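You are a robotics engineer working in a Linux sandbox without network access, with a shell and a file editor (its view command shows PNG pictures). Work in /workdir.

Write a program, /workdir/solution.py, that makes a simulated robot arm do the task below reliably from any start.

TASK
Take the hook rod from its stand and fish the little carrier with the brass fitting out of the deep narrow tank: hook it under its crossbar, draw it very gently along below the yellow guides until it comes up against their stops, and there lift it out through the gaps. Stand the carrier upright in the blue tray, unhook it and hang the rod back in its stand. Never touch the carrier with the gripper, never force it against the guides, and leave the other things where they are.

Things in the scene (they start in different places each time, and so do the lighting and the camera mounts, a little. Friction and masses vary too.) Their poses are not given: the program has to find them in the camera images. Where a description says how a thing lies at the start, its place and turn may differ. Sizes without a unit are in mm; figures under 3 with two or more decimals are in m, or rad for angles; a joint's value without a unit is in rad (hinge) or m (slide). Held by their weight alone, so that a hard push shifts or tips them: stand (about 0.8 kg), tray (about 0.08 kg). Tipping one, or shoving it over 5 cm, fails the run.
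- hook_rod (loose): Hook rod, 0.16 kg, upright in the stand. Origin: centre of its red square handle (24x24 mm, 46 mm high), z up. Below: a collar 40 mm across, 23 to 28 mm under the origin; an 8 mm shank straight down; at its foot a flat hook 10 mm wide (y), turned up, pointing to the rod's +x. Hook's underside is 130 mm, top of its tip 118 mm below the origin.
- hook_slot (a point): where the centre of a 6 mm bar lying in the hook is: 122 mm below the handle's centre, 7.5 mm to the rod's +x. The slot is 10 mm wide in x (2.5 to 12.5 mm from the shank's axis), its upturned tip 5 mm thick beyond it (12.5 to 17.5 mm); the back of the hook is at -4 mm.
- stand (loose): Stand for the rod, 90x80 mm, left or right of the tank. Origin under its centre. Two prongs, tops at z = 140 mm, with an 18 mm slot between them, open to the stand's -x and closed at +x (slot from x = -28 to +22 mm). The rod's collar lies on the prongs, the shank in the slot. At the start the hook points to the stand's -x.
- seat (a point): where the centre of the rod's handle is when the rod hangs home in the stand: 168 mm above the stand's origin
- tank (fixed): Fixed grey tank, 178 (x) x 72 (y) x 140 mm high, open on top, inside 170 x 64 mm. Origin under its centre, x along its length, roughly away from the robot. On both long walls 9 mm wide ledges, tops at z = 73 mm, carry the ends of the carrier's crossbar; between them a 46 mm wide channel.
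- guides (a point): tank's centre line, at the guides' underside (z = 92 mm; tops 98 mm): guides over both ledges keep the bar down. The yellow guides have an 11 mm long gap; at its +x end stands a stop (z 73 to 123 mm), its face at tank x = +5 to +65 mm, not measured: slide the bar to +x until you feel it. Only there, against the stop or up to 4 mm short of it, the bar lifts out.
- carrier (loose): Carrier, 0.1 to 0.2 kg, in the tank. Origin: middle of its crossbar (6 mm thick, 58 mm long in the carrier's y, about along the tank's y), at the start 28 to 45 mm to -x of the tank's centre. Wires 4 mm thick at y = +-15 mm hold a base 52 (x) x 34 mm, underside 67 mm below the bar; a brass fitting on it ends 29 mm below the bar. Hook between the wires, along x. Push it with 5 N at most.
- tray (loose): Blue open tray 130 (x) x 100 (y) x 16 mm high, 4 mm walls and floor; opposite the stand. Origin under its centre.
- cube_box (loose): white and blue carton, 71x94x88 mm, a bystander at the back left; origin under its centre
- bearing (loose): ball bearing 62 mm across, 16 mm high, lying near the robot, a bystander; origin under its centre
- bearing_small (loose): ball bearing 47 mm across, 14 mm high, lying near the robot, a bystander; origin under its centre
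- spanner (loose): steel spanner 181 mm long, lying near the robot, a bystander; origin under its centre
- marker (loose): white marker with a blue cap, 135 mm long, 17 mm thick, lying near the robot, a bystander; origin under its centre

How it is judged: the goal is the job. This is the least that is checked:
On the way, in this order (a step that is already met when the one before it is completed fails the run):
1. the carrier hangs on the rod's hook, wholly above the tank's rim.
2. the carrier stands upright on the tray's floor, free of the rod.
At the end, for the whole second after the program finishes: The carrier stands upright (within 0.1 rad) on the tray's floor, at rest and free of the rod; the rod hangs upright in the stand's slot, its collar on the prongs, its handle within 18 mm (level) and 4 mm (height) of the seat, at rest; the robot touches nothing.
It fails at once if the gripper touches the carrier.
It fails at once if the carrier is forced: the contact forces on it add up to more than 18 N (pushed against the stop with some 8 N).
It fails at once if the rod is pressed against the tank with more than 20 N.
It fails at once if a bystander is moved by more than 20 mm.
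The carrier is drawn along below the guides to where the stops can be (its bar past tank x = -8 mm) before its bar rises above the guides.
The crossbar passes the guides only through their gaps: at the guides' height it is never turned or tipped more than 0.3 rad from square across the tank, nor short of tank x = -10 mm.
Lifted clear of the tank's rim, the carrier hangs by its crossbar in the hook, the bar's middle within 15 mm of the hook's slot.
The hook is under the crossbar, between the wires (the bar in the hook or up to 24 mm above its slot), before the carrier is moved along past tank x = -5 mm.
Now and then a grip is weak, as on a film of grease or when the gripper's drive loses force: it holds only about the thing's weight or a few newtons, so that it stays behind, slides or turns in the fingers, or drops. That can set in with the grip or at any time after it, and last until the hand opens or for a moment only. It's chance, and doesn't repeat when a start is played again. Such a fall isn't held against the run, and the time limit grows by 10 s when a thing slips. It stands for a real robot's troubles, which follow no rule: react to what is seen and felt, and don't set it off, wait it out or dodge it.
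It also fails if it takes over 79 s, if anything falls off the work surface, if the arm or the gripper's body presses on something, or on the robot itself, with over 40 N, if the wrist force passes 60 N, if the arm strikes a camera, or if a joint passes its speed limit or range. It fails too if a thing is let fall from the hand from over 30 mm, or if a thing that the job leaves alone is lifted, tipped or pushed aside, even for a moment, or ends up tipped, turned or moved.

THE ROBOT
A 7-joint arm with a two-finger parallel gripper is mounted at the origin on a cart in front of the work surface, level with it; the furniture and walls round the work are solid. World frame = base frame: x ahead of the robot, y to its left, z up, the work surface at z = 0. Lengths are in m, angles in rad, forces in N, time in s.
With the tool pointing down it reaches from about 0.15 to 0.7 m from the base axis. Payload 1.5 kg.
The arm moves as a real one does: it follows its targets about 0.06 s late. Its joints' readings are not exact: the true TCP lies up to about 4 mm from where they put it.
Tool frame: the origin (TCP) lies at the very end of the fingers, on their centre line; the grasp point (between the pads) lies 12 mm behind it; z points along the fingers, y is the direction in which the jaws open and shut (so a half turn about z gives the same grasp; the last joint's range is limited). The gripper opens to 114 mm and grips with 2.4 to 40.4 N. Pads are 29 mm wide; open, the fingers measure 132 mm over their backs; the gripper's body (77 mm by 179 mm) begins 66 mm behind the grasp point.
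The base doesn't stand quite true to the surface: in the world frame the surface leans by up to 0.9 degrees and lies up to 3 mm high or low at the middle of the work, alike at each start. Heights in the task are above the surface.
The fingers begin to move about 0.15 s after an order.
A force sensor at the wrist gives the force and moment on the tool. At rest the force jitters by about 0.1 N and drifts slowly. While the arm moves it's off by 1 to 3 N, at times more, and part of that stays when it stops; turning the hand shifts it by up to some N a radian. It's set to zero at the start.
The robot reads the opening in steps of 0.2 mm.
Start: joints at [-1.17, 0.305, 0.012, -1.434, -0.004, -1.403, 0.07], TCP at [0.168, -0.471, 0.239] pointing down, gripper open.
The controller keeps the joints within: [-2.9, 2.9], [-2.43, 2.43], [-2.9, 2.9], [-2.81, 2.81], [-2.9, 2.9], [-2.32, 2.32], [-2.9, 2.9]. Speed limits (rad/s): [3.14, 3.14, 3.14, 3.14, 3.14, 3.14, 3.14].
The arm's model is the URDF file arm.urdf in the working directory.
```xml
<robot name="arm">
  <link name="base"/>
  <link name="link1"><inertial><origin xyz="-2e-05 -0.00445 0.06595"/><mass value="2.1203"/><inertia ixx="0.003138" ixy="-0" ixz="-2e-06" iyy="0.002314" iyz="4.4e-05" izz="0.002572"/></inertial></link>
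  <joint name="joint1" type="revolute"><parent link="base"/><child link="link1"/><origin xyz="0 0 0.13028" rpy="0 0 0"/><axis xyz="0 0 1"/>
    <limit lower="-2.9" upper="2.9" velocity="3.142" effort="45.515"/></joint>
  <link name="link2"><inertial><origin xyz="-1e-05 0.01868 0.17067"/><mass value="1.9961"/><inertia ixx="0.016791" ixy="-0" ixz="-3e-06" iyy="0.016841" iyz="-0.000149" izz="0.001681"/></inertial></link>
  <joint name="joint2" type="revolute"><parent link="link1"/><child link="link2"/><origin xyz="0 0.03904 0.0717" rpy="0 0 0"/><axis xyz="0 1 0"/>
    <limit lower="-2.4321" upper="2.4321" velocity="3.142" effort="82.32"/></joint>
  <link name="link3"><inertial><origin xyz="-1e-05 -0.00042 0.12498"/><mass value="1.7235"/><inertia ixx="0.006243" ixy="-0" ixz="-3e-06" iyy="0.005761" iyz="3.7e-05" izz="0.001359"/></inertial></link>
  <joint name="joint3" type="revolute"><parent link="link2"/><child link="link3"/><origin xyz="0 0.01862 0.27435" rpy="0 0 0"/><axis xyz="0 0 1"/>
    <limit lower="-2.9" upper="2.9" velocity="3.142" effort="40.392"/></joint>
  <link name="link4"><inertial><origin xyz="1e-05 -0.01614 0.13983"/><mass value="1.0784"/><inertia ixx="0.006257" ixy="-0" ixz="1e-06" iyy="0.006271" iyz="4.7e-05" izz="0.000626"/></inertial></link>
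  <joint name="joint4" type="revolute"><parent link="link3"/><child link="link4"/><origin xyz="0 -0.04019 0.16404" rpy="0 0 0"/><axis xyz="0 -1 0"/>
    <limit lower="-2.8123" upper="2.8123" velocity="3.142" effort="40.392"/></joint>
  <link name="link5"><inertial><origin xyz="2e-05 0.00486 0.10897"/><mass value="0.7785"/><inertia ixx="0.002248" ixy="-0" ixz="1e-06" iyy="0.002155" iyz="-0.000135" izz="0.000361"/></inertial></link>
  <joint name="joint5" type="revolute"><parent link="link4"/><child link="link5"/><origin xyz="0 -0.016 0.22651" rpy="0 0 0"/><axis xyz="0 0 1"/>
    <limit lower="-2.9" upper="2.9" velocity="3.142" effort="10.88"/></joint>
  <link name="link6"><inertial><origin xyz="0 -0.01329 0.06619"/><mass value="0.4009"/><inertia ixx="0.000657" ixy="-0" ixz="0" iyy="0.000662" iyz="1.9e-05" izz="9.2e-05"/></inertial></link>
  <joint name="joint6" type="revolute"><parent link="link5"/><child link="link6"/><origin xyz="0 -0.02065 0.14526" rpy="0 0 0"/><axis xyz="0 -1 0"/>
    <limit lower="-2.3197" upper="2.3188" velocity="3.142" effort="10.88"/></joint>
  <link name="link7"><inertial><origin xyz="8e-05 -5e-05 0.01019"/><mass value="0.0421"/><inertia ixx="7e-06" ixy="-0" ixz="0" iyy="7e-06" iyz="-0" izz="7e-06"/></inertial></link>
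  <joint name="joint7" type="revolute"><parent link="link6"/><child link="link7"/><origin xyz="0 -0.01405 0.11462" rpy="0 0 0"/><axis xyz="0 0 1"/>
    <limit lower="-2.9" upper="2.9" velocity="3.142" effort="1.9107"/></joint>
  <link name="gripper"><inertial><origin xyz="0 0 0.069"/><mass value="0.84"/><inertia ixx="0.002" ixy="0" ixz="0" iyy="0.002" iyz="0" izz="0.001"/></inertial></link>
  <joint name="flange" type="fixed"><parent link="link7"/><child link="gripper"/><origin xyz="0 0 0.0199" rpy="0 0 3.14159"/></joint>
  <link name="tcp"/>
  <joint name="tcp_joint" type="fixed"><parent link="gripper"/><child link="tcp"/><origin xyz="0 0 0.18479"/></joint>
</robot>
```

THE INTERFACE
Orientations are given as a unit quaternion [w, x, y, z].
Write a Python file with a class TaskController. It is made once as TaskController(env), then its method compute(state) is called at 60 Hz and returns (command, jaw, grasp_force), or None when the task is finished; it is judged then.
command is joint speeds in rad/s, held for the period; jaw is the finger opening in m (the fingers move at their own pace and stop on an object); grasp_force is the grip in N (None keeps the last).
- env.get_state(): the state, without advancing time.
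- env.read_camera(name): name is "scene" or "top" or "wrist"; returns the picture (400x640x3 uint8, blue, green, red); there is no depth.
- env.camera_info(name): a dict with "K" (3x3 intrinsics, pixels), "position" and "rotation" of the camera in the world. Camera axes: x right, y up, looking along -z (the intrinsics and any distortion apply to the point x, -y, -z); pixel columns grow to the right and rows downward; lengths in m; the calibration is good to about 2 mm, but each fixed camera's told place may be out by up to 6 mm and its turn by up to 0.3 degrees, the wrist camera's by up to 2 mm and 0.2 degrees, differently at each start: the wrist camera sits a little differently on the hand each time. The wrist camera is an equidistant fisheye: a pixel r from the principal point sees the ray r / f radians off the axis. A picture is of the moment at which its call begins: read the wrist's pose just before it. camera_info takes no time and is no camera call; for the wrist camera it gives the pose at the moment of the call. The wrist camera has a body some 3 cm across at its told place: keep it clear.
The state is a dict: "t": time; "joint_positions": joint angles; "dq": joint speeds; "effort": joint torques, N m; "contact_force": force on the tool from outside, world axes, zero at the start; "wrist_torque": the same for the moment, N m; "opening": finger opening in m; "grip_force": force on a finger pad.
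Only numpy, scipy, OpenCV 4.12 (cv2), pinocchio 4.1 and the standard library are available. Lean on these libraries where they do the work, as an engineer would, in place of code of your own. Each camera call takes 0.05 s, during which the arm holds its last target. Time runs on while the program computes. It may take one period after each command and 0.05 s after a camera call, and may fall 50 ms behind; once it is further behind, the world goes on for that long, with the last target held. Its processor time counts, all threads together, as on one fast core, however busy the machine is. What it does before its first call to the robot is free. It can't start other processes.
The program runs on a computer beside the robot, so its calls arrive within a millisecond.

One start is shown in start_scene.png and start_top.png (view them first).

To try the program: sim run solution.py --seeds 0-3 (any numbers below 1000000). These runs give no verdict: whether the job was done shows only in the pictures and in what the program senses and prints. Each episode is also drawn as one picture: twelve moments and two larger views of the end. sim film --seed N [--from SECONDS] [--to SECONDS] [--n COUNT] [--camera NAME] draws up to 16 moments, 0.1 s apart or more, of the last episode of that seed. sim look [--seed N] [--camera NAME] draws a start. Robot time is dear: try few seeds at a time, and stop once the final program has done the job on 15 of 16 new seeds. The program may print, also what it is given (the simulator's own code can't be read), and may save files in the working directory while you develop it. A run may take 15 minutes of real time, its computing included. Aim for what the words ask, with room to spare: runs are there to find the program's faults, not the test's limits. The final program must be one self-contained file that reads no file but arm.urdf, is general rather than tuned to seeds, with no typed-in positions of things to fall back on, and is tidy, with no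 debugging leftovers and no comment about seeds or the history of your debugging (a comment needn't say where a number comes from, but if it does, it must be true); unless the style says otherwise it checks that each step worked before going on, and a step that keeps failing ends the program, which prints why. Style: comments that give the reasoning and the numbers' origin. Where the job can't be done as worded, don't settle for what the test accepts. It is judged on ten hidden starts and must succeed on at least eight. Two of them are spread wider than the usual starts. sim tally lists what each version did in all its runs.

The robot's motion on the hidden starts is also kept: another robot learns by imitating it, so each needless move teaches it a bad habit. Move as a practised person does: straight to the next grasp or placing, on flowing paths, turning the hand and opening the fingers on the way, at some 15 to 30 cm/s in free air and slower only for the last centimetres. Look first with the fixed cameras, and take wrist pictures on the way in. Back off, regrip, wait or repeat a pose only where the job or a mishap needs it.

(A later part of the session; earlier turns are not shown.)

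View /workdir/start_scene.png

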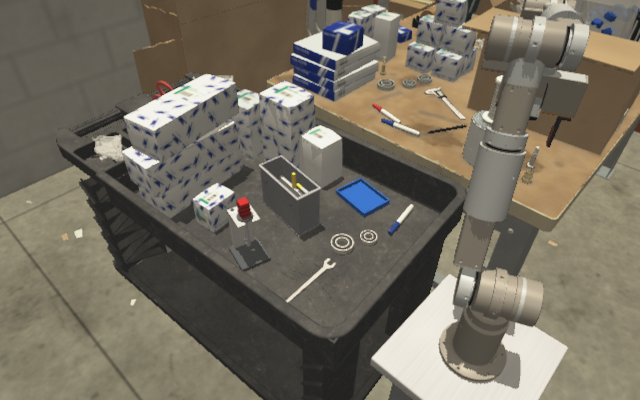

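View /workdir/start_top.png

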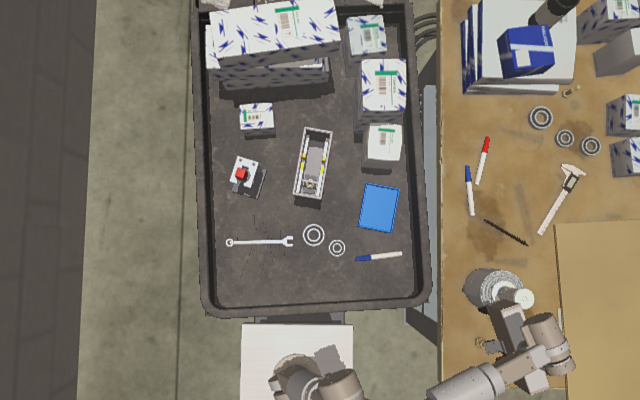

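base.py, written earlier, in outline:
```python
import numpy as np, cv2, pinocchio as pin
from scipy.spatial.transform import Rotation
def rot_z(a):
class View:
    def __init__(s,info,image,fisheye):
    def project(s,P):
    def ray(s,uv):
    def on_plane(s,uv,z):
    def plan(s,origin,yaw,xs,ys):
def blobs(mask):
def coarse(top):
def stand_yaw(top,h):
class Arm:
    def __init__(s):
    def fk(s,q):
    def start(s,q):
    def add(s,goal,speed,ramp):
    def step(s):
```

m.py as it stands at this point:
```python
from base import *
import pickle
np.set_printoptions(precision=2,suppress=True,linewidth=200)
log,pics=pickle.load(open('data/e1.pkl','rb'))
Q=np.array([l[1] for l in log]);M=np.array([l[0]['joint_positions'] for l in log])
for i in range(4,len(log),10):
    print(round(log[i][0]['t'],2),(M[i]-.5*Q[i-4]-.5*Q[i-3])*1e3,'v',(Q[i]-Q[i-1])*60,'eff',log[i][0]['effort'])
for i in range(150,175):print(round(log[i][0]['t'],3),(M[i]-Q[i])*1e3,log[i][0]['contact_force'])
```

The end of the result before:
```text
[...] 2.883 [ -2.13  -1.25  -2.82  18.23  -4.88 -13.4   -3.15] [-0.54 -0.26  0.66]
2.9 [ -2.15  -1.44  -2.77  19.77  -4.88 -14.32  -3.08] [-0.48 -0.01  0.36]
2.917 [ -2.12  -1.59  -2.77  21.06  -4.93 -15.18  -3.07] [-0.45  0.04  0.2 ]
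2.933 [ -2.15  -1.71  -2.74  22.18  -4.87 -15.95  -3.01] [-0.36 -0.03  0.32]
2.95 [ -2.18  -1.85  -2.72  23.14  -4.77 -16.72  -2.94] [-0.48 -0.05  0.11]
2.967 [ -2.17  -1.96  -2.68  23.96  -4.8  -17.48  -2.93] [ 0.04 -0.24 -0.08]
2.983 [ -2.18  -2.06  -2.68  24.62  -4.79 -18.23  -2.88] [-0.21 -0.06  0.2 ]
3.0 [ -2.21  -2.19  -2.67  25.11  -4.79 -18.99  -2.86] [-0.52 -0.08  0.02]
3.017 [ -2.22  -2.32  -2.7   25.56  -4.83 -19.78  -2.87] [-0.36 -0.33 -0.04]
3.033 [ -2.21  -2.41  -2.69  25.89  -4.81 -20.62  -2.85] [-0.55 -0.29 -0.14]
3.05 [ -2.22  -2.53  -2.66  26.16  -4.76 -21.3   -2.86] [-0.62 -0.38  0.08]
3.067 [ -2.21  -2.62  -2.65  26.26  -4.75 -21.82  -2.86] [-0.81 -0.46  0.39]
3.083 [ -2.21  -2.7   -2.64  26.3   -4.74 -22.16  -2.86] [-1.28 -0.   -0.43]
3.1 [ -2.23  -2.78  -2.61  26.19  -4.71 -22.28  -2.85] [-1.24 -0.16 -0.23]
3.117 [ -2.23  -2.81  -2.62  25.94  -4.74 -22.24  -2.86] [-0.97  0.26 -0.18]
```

```bash
cd /workdir; cat > vis.py <<'E'
from base import *
from scipy.optimize import least_squares
RED=np.array([-.5,-.5,1.]);YELLOW=np.array([-1,.5,.5]);BRIGHT=np.ones(3)/3;DARK=-BRIGHT
def edge(a,b,n,colour):
    a,b=np.array(a,float),np.array(b,float);t=np.linspace(.15,.85,n)[:,None]
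    return np.c_[a+t*(b-a),np.tile((b-a)/np.linalg.norm(b-a),(n,1)),np.tile(colour,(n,1))]
def ring(c,r,n,colour):
    a=np.arange(n)*2*np.pi/n
    return np.c_[c+r*np.c_[np.cos(a),np.sin(a),0*a],-np.sin(a),np.cos(a),0*a,np.tile(colour,(n,1))]
def placed(E,p,R):
    return np.c_[E[:,:3]@R.T+p,E[:,3:6]@R.T,E[:,6:]]
def box_outline(view,p,R,half,n,colour):
    C=np.array([[x,y,z] for x in(-1,1) for y in(-1,1) for z in(-1,1)])*half
    i=cv2.convexHull(view.project(C@R.T+p).astype(np.float32),clockwise=True,returnPoints=False).ravel()
    return np.vstack([edge(C[a],C[b],n,colour) for a,b in zip(i,np.roll(i,-1))])
DBG=[]
def fit_edges(view,model,x0,sigma,reaches=(6,3,2),floor=4):
    x0=np.array(x0,float);x=x0.copy();sigma=np.array(sigma)
    for reach in reaches:
        E=model(x);uv=view.project(E[:,:3]);t=view.project(E[:,:3]+1e-4*E[:,3:6])-uv
        n=np.c_[-t[:,1],t[:,0]]/np.linalg.norm(t,axis=1)[:,None]
        s=np.arange(-reach-1.5,reach+1.6,.5)
        pix=cv2.remap(view.image,(uv[:,None]+s[:,None]*n[:,None]).astype(np.float32),None,cv2.INTER_LINEAR,borderMode=cv2.BORDER_REPLICATE)
        f=np.einsum('nsc,nc->ns',pix,E[:,6:]);g=(f[:,:-4]+f[:,1:-3]-f[:,3:-1]-f[:,4:])/3;s=s[2:-2]
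        peak=(g[:,1:-1]>=g[:,:-2])&(g[:,1:-1]>g[:,2:])
        k=np.argmax(peak*np.sqrt(np.maximum(g[:,1:-1],0))*np.exp(-.5*(s[1:-1]/reach)**2),1)+1;i=np.arange(len(k))
        a,b,c=g[i,k-1],g[i,k],g[i,k+1];ok=peak[i,k-1]&(b>floor)
        d=s[k]+.25*(a-c)/np.minimum(a-2*b+c,-1e-6);seen=uv+d[:,None]*n
        def miss(z):return ((view.project(model(x0+z*sigma)[:,:3])-seen)*n).sum(1)
        def res(z):
            r=miss(z)[ok]/(reach/4);return np.r_[np.sign(r)*np.sqrt(np.log1p(r*r)),z]
        z=least_squares(res,(x-x0)/sigma,method='lm',xtol=1e-3,ftol=1e-3,x_scale=1.).x;x=x0+z*sigma
    good=ok&(abs(miss(z))<1)
    DBG.append((view,view.project(model(x)[:,:3]),seen,ok,good))
    return x,good
def draw(k=4,size=220):
    view,uv,seen,ok,good=DBG[-1];c=np.clip((uv.min(0)+uv.max(0))/2-size/2,0,[640-size,400-size]).astype(int)
    im=cv2.resize(view.image[c[1]:c[1]+size,c[0]:c[0]+size],None,fx=k,fy=k,interpolation=cv2.INTER_CUBIC)
    for p,q,o,g in zip(uv,seen,ok,good):
        cv2.circle(im,tuple(((p-c+.5)*k).astype(int)),1,(0,255,0) if g else (255,0,255),-1)
        if o and not g:cv2.line(im,tuple(((p-c+.5)*k).astype(int)),tuple(((q-c+.5)*k).astype(int)),(255,255,0))
    return im
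def tank_edges(stop):
    E=[]
    for s in(1,-1):
        def e(a,b,n):
            a,b=np.array(a)*[1,s,1],np.array(b)*[1,s,1];E.append(edge(*((a,b) if s>0 else (b,a)),n,YELLOW))
        g=stop-.011
        e([g,.032,.098],[-.02,.032,.098],12);e([-.02,.023,.096],[g,.023,.096],12)
        e([-.02,.032,.098],[-.02,.023,.098],4);e([g,.023,.098],[g,.032,.098],4)
        e([stop+.01,.032,.123],[stop,.032,.123],4)
    return np.vstack(E)
STAND=np.vstack([ring([.034,y,.14],.0035,12,DARK) for y in(-.018,.018)]+[edge([.022,.009,.14],[.022,-.009,.14],5,BRIGHT),edge([-.028,-.029,.14],[.042,-.029,.14],10,BRIGHT),edge([.042,.029,.14],[-.028,.029,.14],10,BRIGHT)])
E
cat > m.py <<'E'
from vis import *
import pickle,time
np.set_printoptions(precision=4,suppress=True,linewidth=200)
log,pics=pickle.load(open('data/e1.pkl','rb'))
V=[View(p[2],p[3],True) for p in pics];o=[]
for v in V[:2]:
    t=time.time();x,g=fit_edges(v,lambda x:placed(STAND,x[:3],rot_z(x[3])),[.441,-.185,0,.06],[.005,.005,.01,.1]);print(x,g.mean(),time.time()-t);o.append(draw(3,150))
    H=box_outline(v,x[:3]+[0,0,.168],rot_z(x[3]),[.012,.012,.023],8,RED)
    t=time.time();x,g=fit_edges(v,lambda x:placed(H,x[:3],rot_z(x[3])),x+[0,0,.168,0],[.005,.005,.01,.1]);print(x-[0,0,.168,0],g.mean(),time.time()-t);o.append(draw(3,150))
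b=[];c=[]
for v in V[2:4]:
    t=time.time();x,g=fit_edges(v,lambda x:placed(tank_edges(x[4]),x[:3],rot_z(x[3])),[.537,.006,0,-.12,.043],[.005,.005,.01,.1,.01]);print(x,g.mean(),time.time()-t);b.append(draw(4,225))
    u=np.arange(-150,150)*.0002;xs=np.arange(-400,50)*.0002
    for z in(.076,.04,.014):
        im=cv2.convertScaleAbs(v.plan(x[:3]+[0,0,z],x[3],xs,u),alpha=1.8);im[::50,::5]=(0,255,0);im[::5,::50]=(0,255,0);c.append(im)
cv2.imwrite('t.png',np.vstack([np.hstack(o),np.hstack(b),np.hstack(c)]))
E
python3 m.py
```

View /workdir/t.png

```text
[ 0.4401 -0.1844 -0.0003  0.069 ] 0.8979591836734694 0.01067352294921875
[ 0.4322 -0.1844 -0.0199  0.0347] 0.9166666666666666 0.007841110229492188
[ 0.4402 -0.1843 -0.0022  0.0661] 0.8979591836734694 0.008501529693603516
[ 0.4323 -0.1846 -0.0166  0.0254] 0.9166666666666666 0.008866548538208008
[ 0.5372  0.0059  0.0018 -0.1263  0.0432] 1.0 0.0400693416595459
[ 0.5374  0.0058  0.0009 -0.1278  0.0433] 0.9861111111111112 0.041648149490356445
```

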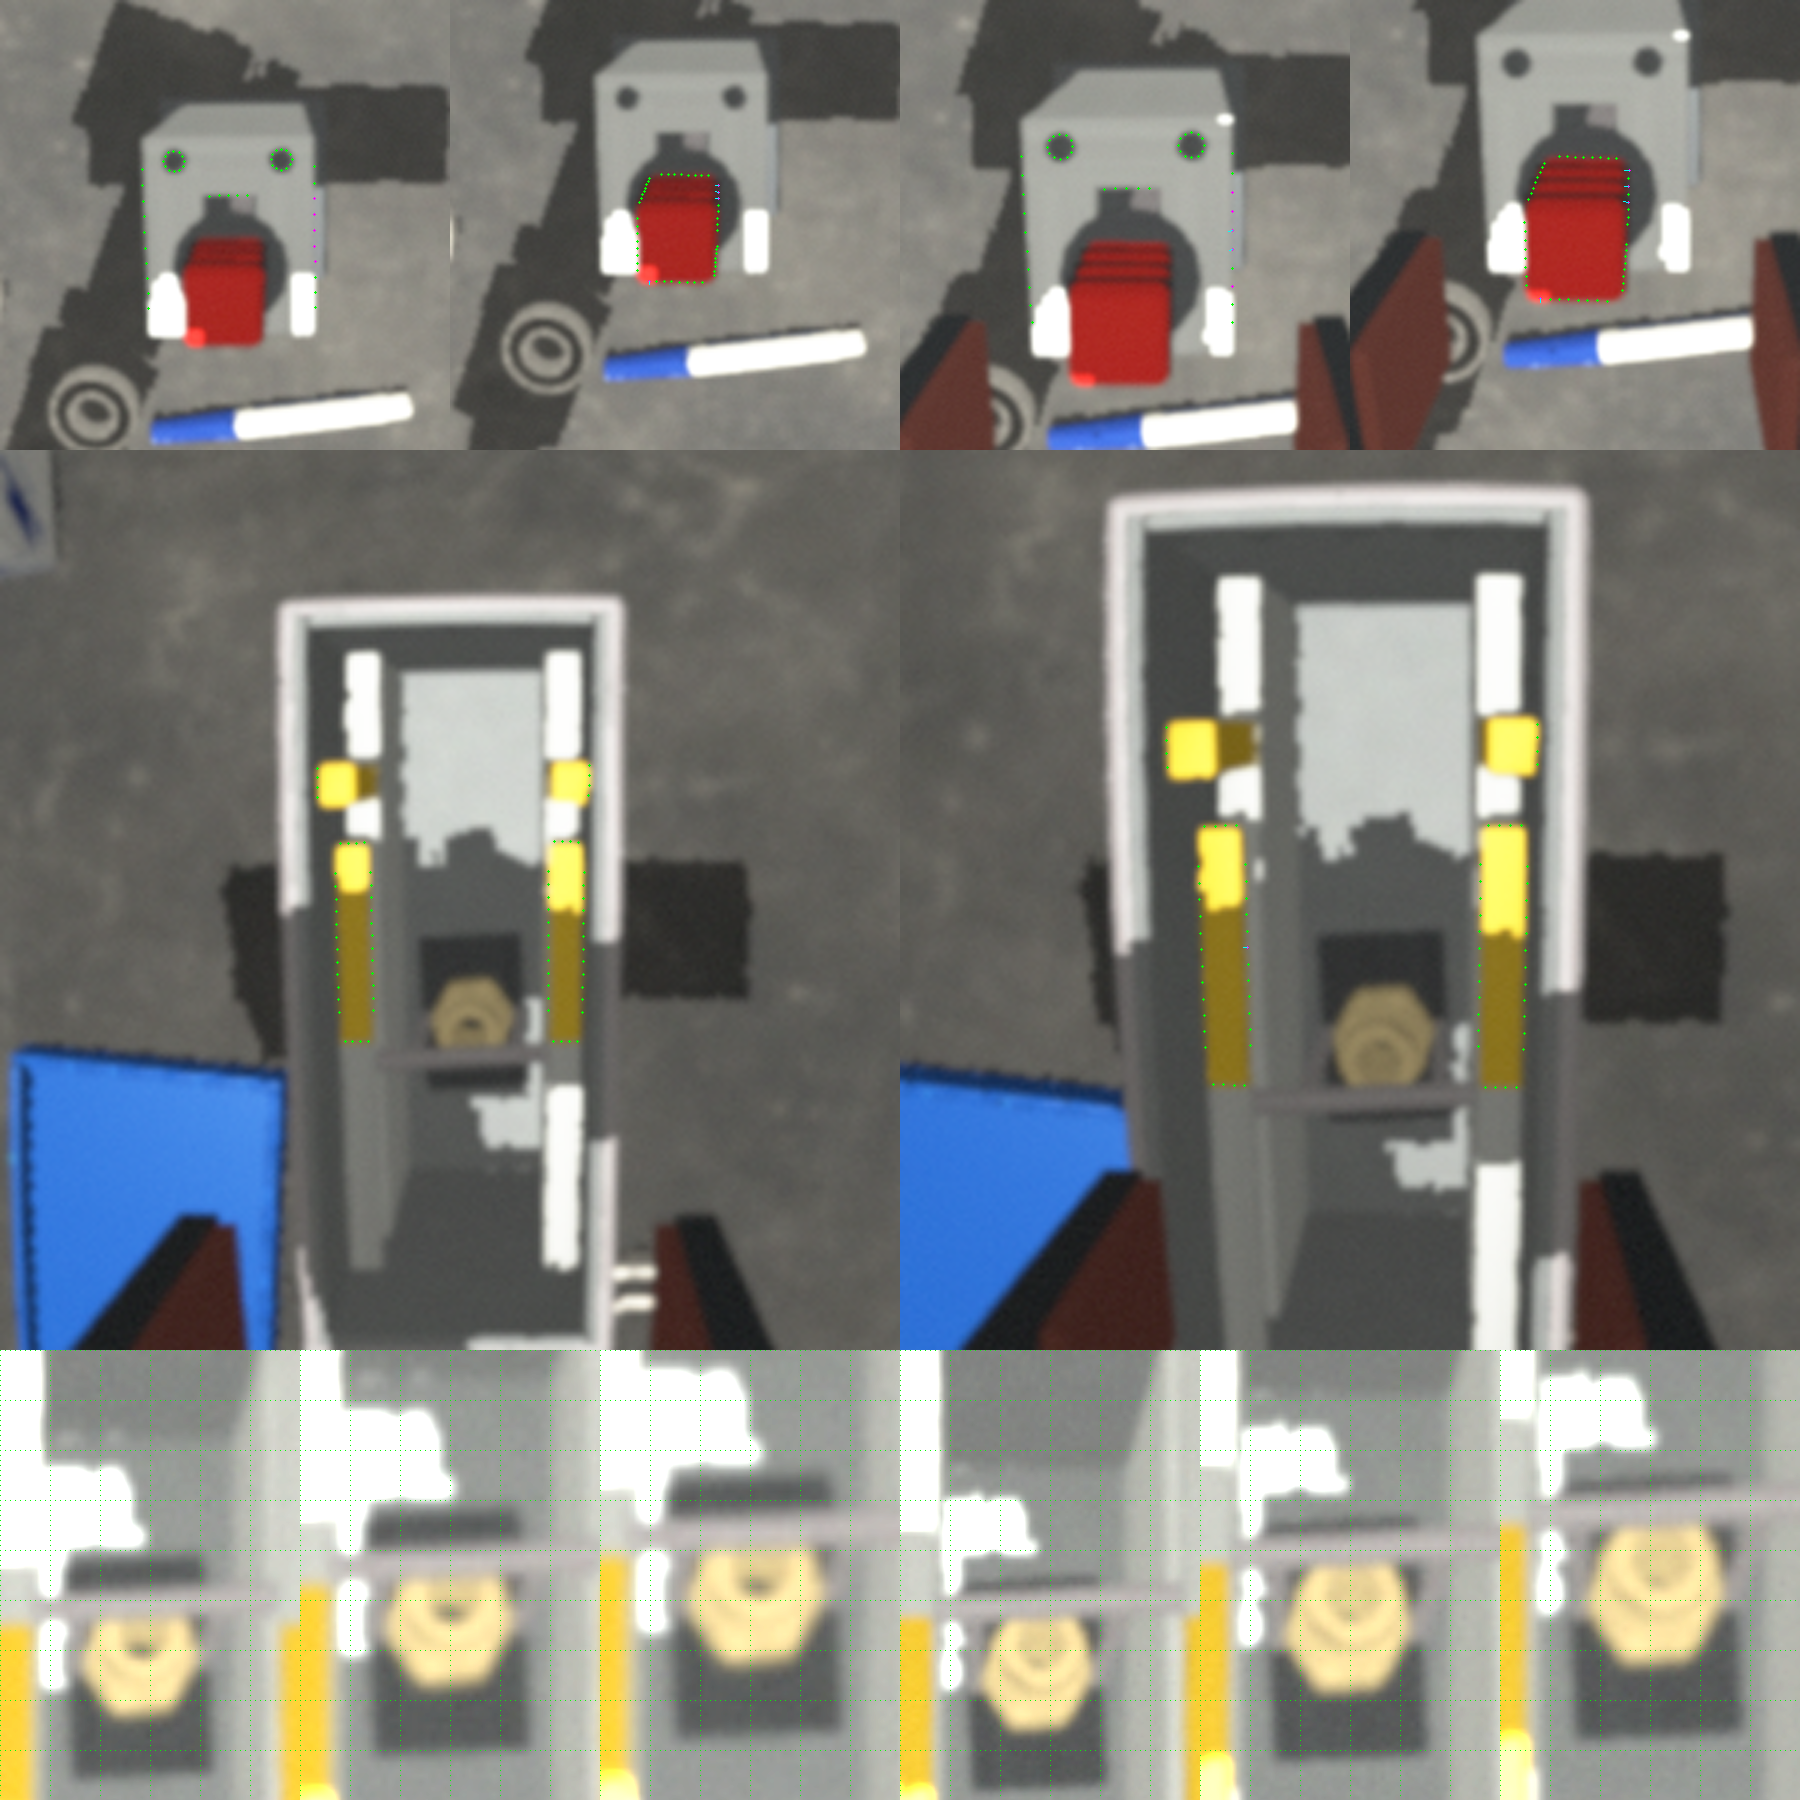

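```bash
cd /workdir; cat >> vis.py <<'E'
HEX=[[.0139*np.cos(a),.0139*np.sin(a),.014] for a in np.radians([-90,-30,30,90])]
CARRIER=np.vstack([edge(a,b,6,YELLOW) for a,b in zip(HEX,HEX[1:])]+[edge([.026,-.017,.011],[.026,.017,.011],10,DARK),edge([.004,-.017,.013],[.026,-.017,.013],5,DARK),edge([.026,.017,.013],[.004,.017,.013],5,DARK)])
def colour_plan(view,origin,yaw,xs,ys,colour):
    im=view.plan(origin,yaw,xs,ys).astype(np.float32)
    return np.clip(im@colour.astype(np.float32)/(im.max(2)+10),0,1)
def see_stand(view,g):
    u=np.arange(-.04,.04,.001)
    m=colour_plan(view,[g[0],g[1],g[2]+.17],0,u,u,RED)>.55
    i=np.argwhere(m).mean(0);x0=np.array(g)+[u[0]+.001*i[0],u[0]+.001*i[1],0,0]
    x,ok=fit_edges(view,lambda x:placed(STAND,x[:3],rot_z(x[3])),x0,[.005,.005,.004,.06])
    H=box_outline(view,x[:3]+[0,0,.168],rot_z(x[3]),[.0117,.0117,.022],8,RED)
    h,ok2=fit_edges(view,lambda x:placed(H,x[:3],rot_z(x[3])),x+[0,0,.168,0],[.005,.005,1e-5,.1])
    print('stand',x,ok.mean(),'handle',h-x,ok2.mean())
    return x,h
def see_tank(view,g):
    xs=np.arange(-60,100)*.001;ys=np.arange(-60,61)*.001
    m=np.minimum(colour_plan(view,[g[0],g[1],g[2]+.098],g[3],xs,ys,YELLOW)*2.5,1)
    T=np.zeros((22,73),np.float32);T[10:,4:14]=T[10:,59:69]=1
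    _,sc,_,(j,i)=cv2.minMaxLoc(cv2.matchTemplate(m[:80],T,cv2.TM_CCOEFF_NORMED))
    o=np.array(g[:3])+rot_z(g[3])@[xs[i+10]+.02,ys[j+36],0]
    run=m[i+14:,j+7:j+11].mean(1)+m[i+14:,j+62:j+66].mean(1)
    stop=-.016+.001*np.argmax(run<1)+.011
    x,ok=fit_edges(view,lambda x:placed(tank_edges(x[4]),x[:3],rot_z(x[3])),[*o,g[3],stop],[.005,.005,.004,.04,.004],(4,2))
    xs=np.arange(-70,20)*.001;ys=np.arange(-16,17)*.001
    m=colour_plan(view,x[:3]+[0,0,.014],x[3],xs,ys,YELLOW)>.2
    r=np.flatnonzero(m.sum(1)>6)
    R=rot_z(x[3])
    c,ok2=fit_edges(view,lambda c:placed(CARRIER,x[:3]+R@[c[0],c[1],0],rot_z(x[3]+c[2])),[xs[r[-1]]-.012,0,0],[.004,.003,.08],(4,2),3)
    print('tank',sc,x,ok.mean(),'carrier',c,ok2.mean())
    return x,c
E
cat > ex2.py <<'E'
import pickle,os,sys
sys.path.insert(0,'.')
exec(open('base.py').read());exec(open('vis.py').read().replace('from base import *',''))
np.set_printoptions(precision=4,suppress=True,linewidth=200)
class TaskController:
    def __init__(s,env):
        s.env=env;s.arm=Arm();s.g=s.run();s.jaw=.114;s.force=40;s.log=[];s.pics=[];s.hist=[];s.trim=np.zeros(7);s.tag=''
    def compute(s,st):
        s.st=st
        try:next(s.g)
        except StopIteration:
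            pickle.dump((s.log,s.pics),open('data/e2.pkl','wb'));return None
        st=s.env.get_state()
        s.log.append((st,s.arm.q.copy(),s.arm.pose.copy(),s.tag))
        q0=s.arm.q.copy();v=s.arm.step();s.hist+=[(st['t'],*q0),(st['t']+DT-1e-4,*s.arm.q)];H=np.array(s.hist[-16:])
        ref=np.array([np.interp(st['t']-.06,H[:,0],H[:,j]) for j in range(1,8)])
        return v+4*np.clip(ref-st['joint_positions'],-.01,.01),s.jaw,s.force
    def wait(s,T):
        for i in range(round(T/DT)):yield
    def go(s,p,yaw,v=.25,r=.4,stop=True):
        T=s.arm.add([*p,0,0,yaw],v,r);yield from s.wait(T+(r+.1 if stop else 0))
    def pic(s,tag):
        s.tag=tag
        st=s.env.get_state();s.pics.append((tag,st,s.env.camera_info('wrist'),s.env.read_camera('wrist')));return View(*s.pics[-1][2:],True)
    def run(s):
        top=View(s.env.camera_info('top'),s.env.read_camera('top'),False)
        h,tray,_,tank=coarse(top);sy=stand_yaw(top,h)
        a=s.arm;a.start(s.env.get_state()['joint_positions'])
        yield from s.go(a.goal[:3]+[-.01,.12,.04],a.goal[5],stop=False)
        c=np.array(sy[2:]);y=sy[1];s.jaw=.06
        yield from s.go([*c,.26],y)
        S,H=see_stand(s.pic('stand'),[*c,0,y])
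        yield from s.go([*H[:2],.21],H[3],.15)
        S,H=see_stand(s.pic('stand'),S)
        yield from s.go(H[:3]-[0,0,.018],H[3],.15);s.pic('pre');g0=a.goal.copy()
        s.jaw=0;yield from s.wait(.8);s.pic('grip')
        ux=rot_z(S[3])[:,0]
        yield from s.go(a.goal[:3]+[0,0,.015],H[3],.1,.3);s.pic('lift')
        yield from s.go(a.goal[:3]-.045*ux+[0,0,.06],H[3],.2,.3,False)
        yield from s.go([*a.goal[:2],.28],H[3],.2,.3,False)
        k=np.array([*tank[2:],0]);ty=tank[1];R=rot_z(ty)
        yield from s.go(k+R@[-.01,0,.28],ty)
        T,C=see_tank(s.pic('tank'),[*k,ty]);R=rot_z(T[3])
        tcp=lambda x,z:T[:3]+R@[x+.0075,C[1]*.5,z+.104]
        yield from s.go(tcp(C[0]+.022,.11),T[3],.15)
        T,C=see_tank(s.pic('tank'),T[:4]);R=rot_z(T[3])
        yield from s.go(tcp(C[0]+.022,.062),T[3],.1)
        see_tank(s.pic('low'),T[:4])
        yield from s.go(tcp(C[0]-.002,.062),T[3],.04,.3);s.pic('under')
        yield from s.go(tcp(C[0]-.001,.081),T[3],.04,.3);s.pic('hooked')
        yield from s.go(tcp(T[4]-.003-.006,.081),T[3],.04,.3);s.pic('near')
        yield from s.wait(.2)
        f0=np.mean([l[0]['contact_force'] for l in s.log[-10:]],0)
        for i in range(200):
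            a.base[:3]+=R[:,0]*.006*DT;a.goal[:3]+=R[:,0]*.006*DT;yield
            if (f0-np.mean([l[0]['contact_force'] for l in s.log[-3:]],0))@R[:,0]>2:break
        print('felt',R.T@(a.goal[:3]-tcp(T[4]-.003,.081)))
        s.tag='hold';yield from s.wait(.4);s.pic('stop')
        yield from s.go(a.goal[:3]-.003*R[:,0],T[3],.02,.2);s.pic('back')
        yield from s.go(a.goal[:3]+[0,0,.025],T[3],.03,.3);s.pic('gap')
        yield from s.go([*a.goal[:2],.33],T[3],.12,.4);s.pic('out')
        t=np.array([*tray,T[2]])
        yield from s.go(t+R@[.0075,0,.33],T[3],.2,.7);s.pic('tray')
        yield from s.go(t+R@[.0075,0,.057+.104],T[3],.12,.5);s.pic('down')
        yield from s.go(a.goal[:3]+.022*R[:,0],T[3],.05,.3);s.pic('unhook')
        yield from s.go([*a.goal[:2],.28],T[3],.2,.4);s.pic('up')
        yield from s.go([*(g0[:3]-.045*ux)[:2],.28],g0[5],.25,.4,False)
        yield from s.go(g0[:3]-.045*ux+[0,0,.03],g0[5],.2,.4);s.pic('front')
        yield from s.go(g0[:3]+[0,0,.01],g0[5],.1,.4,False)
        yield from s.go(g0[:3],g0[5],.05,.3);s.pic('seat')
        s.jaw=.05;yield from s.wait(.6)
        yield from s.go(g0[:3]+[0,0,.07],g0[5],.2,.3);s.pic('end')
E
sim run ex2.py --seeds 3; cat > m.py <<'E'
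from base import *
import pickle
log,pics=pickle.load(open('data/e2.pkl','rb'))
o=[]
for p in pics[2:22]:
    im=cv2.resize(p[3][150:340,240:380],None,fx=2.6,fy=2.6,interpolation=cv2.INTER_CUBIC);cv2.putText(im,p[0],(5,20),0,.7,(0,255,0),2);o.append(im)
while len(o)%5:o.append(o[0]*0)
cv2.imwrite('t.png',np.vstack([np.hstack(o[i:i+5]) for i in range(0,len(o),5)]))
E
python3 m.py
```

View /workdir/t.png

```text
seed 3: ran (33.93 s, 0.15 s of it while the program computed)
  peaks (forces smoothed over 0.04 s; joint_speed as a share of its limit): {'wrist_N': 2.74, 'joint_speed': 0.23}
  printed:
    stand [ 0.4402 -0.1844 -0.0008  0.0676] 0.8979591836734694 handle [-0.0023 -0.0013  0.168  -0.0854] 0.7708333333333334
    stand [ 0.44   -0.1839 -0.0034  0.0554] 0.9183673469387755 handle [-0.0026 -0.0019  0.168  -0.0604] 0.8541666666666666
    tank 0.8676504492759705 [ 0.5376  0.0058  0.0021 -0.1258  0.0426] 0.9861111111111112 carrier [-0.0295  0.0008  0.0346] 1.0
    tank 0.8750512003898621 [ 0.5375  0.0056  0.0014 -0.1258  0.0431] 0.9861111111111112 carrier [-0.0294  0.0005  0.0632] 0.631578947368421
    tank 0.6464213728904724 [ 0.5535  0.0037  0.0004 -0.129   0.0274] 0.8333333333333334 carrier [-0.0455  0.0005  0.041 ] 0.631578947368421
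    felt [ 0.014 -0.     0.   ]
seed 3 drawn, picture: /workdir/pics/film_10_3.png
1 run
```

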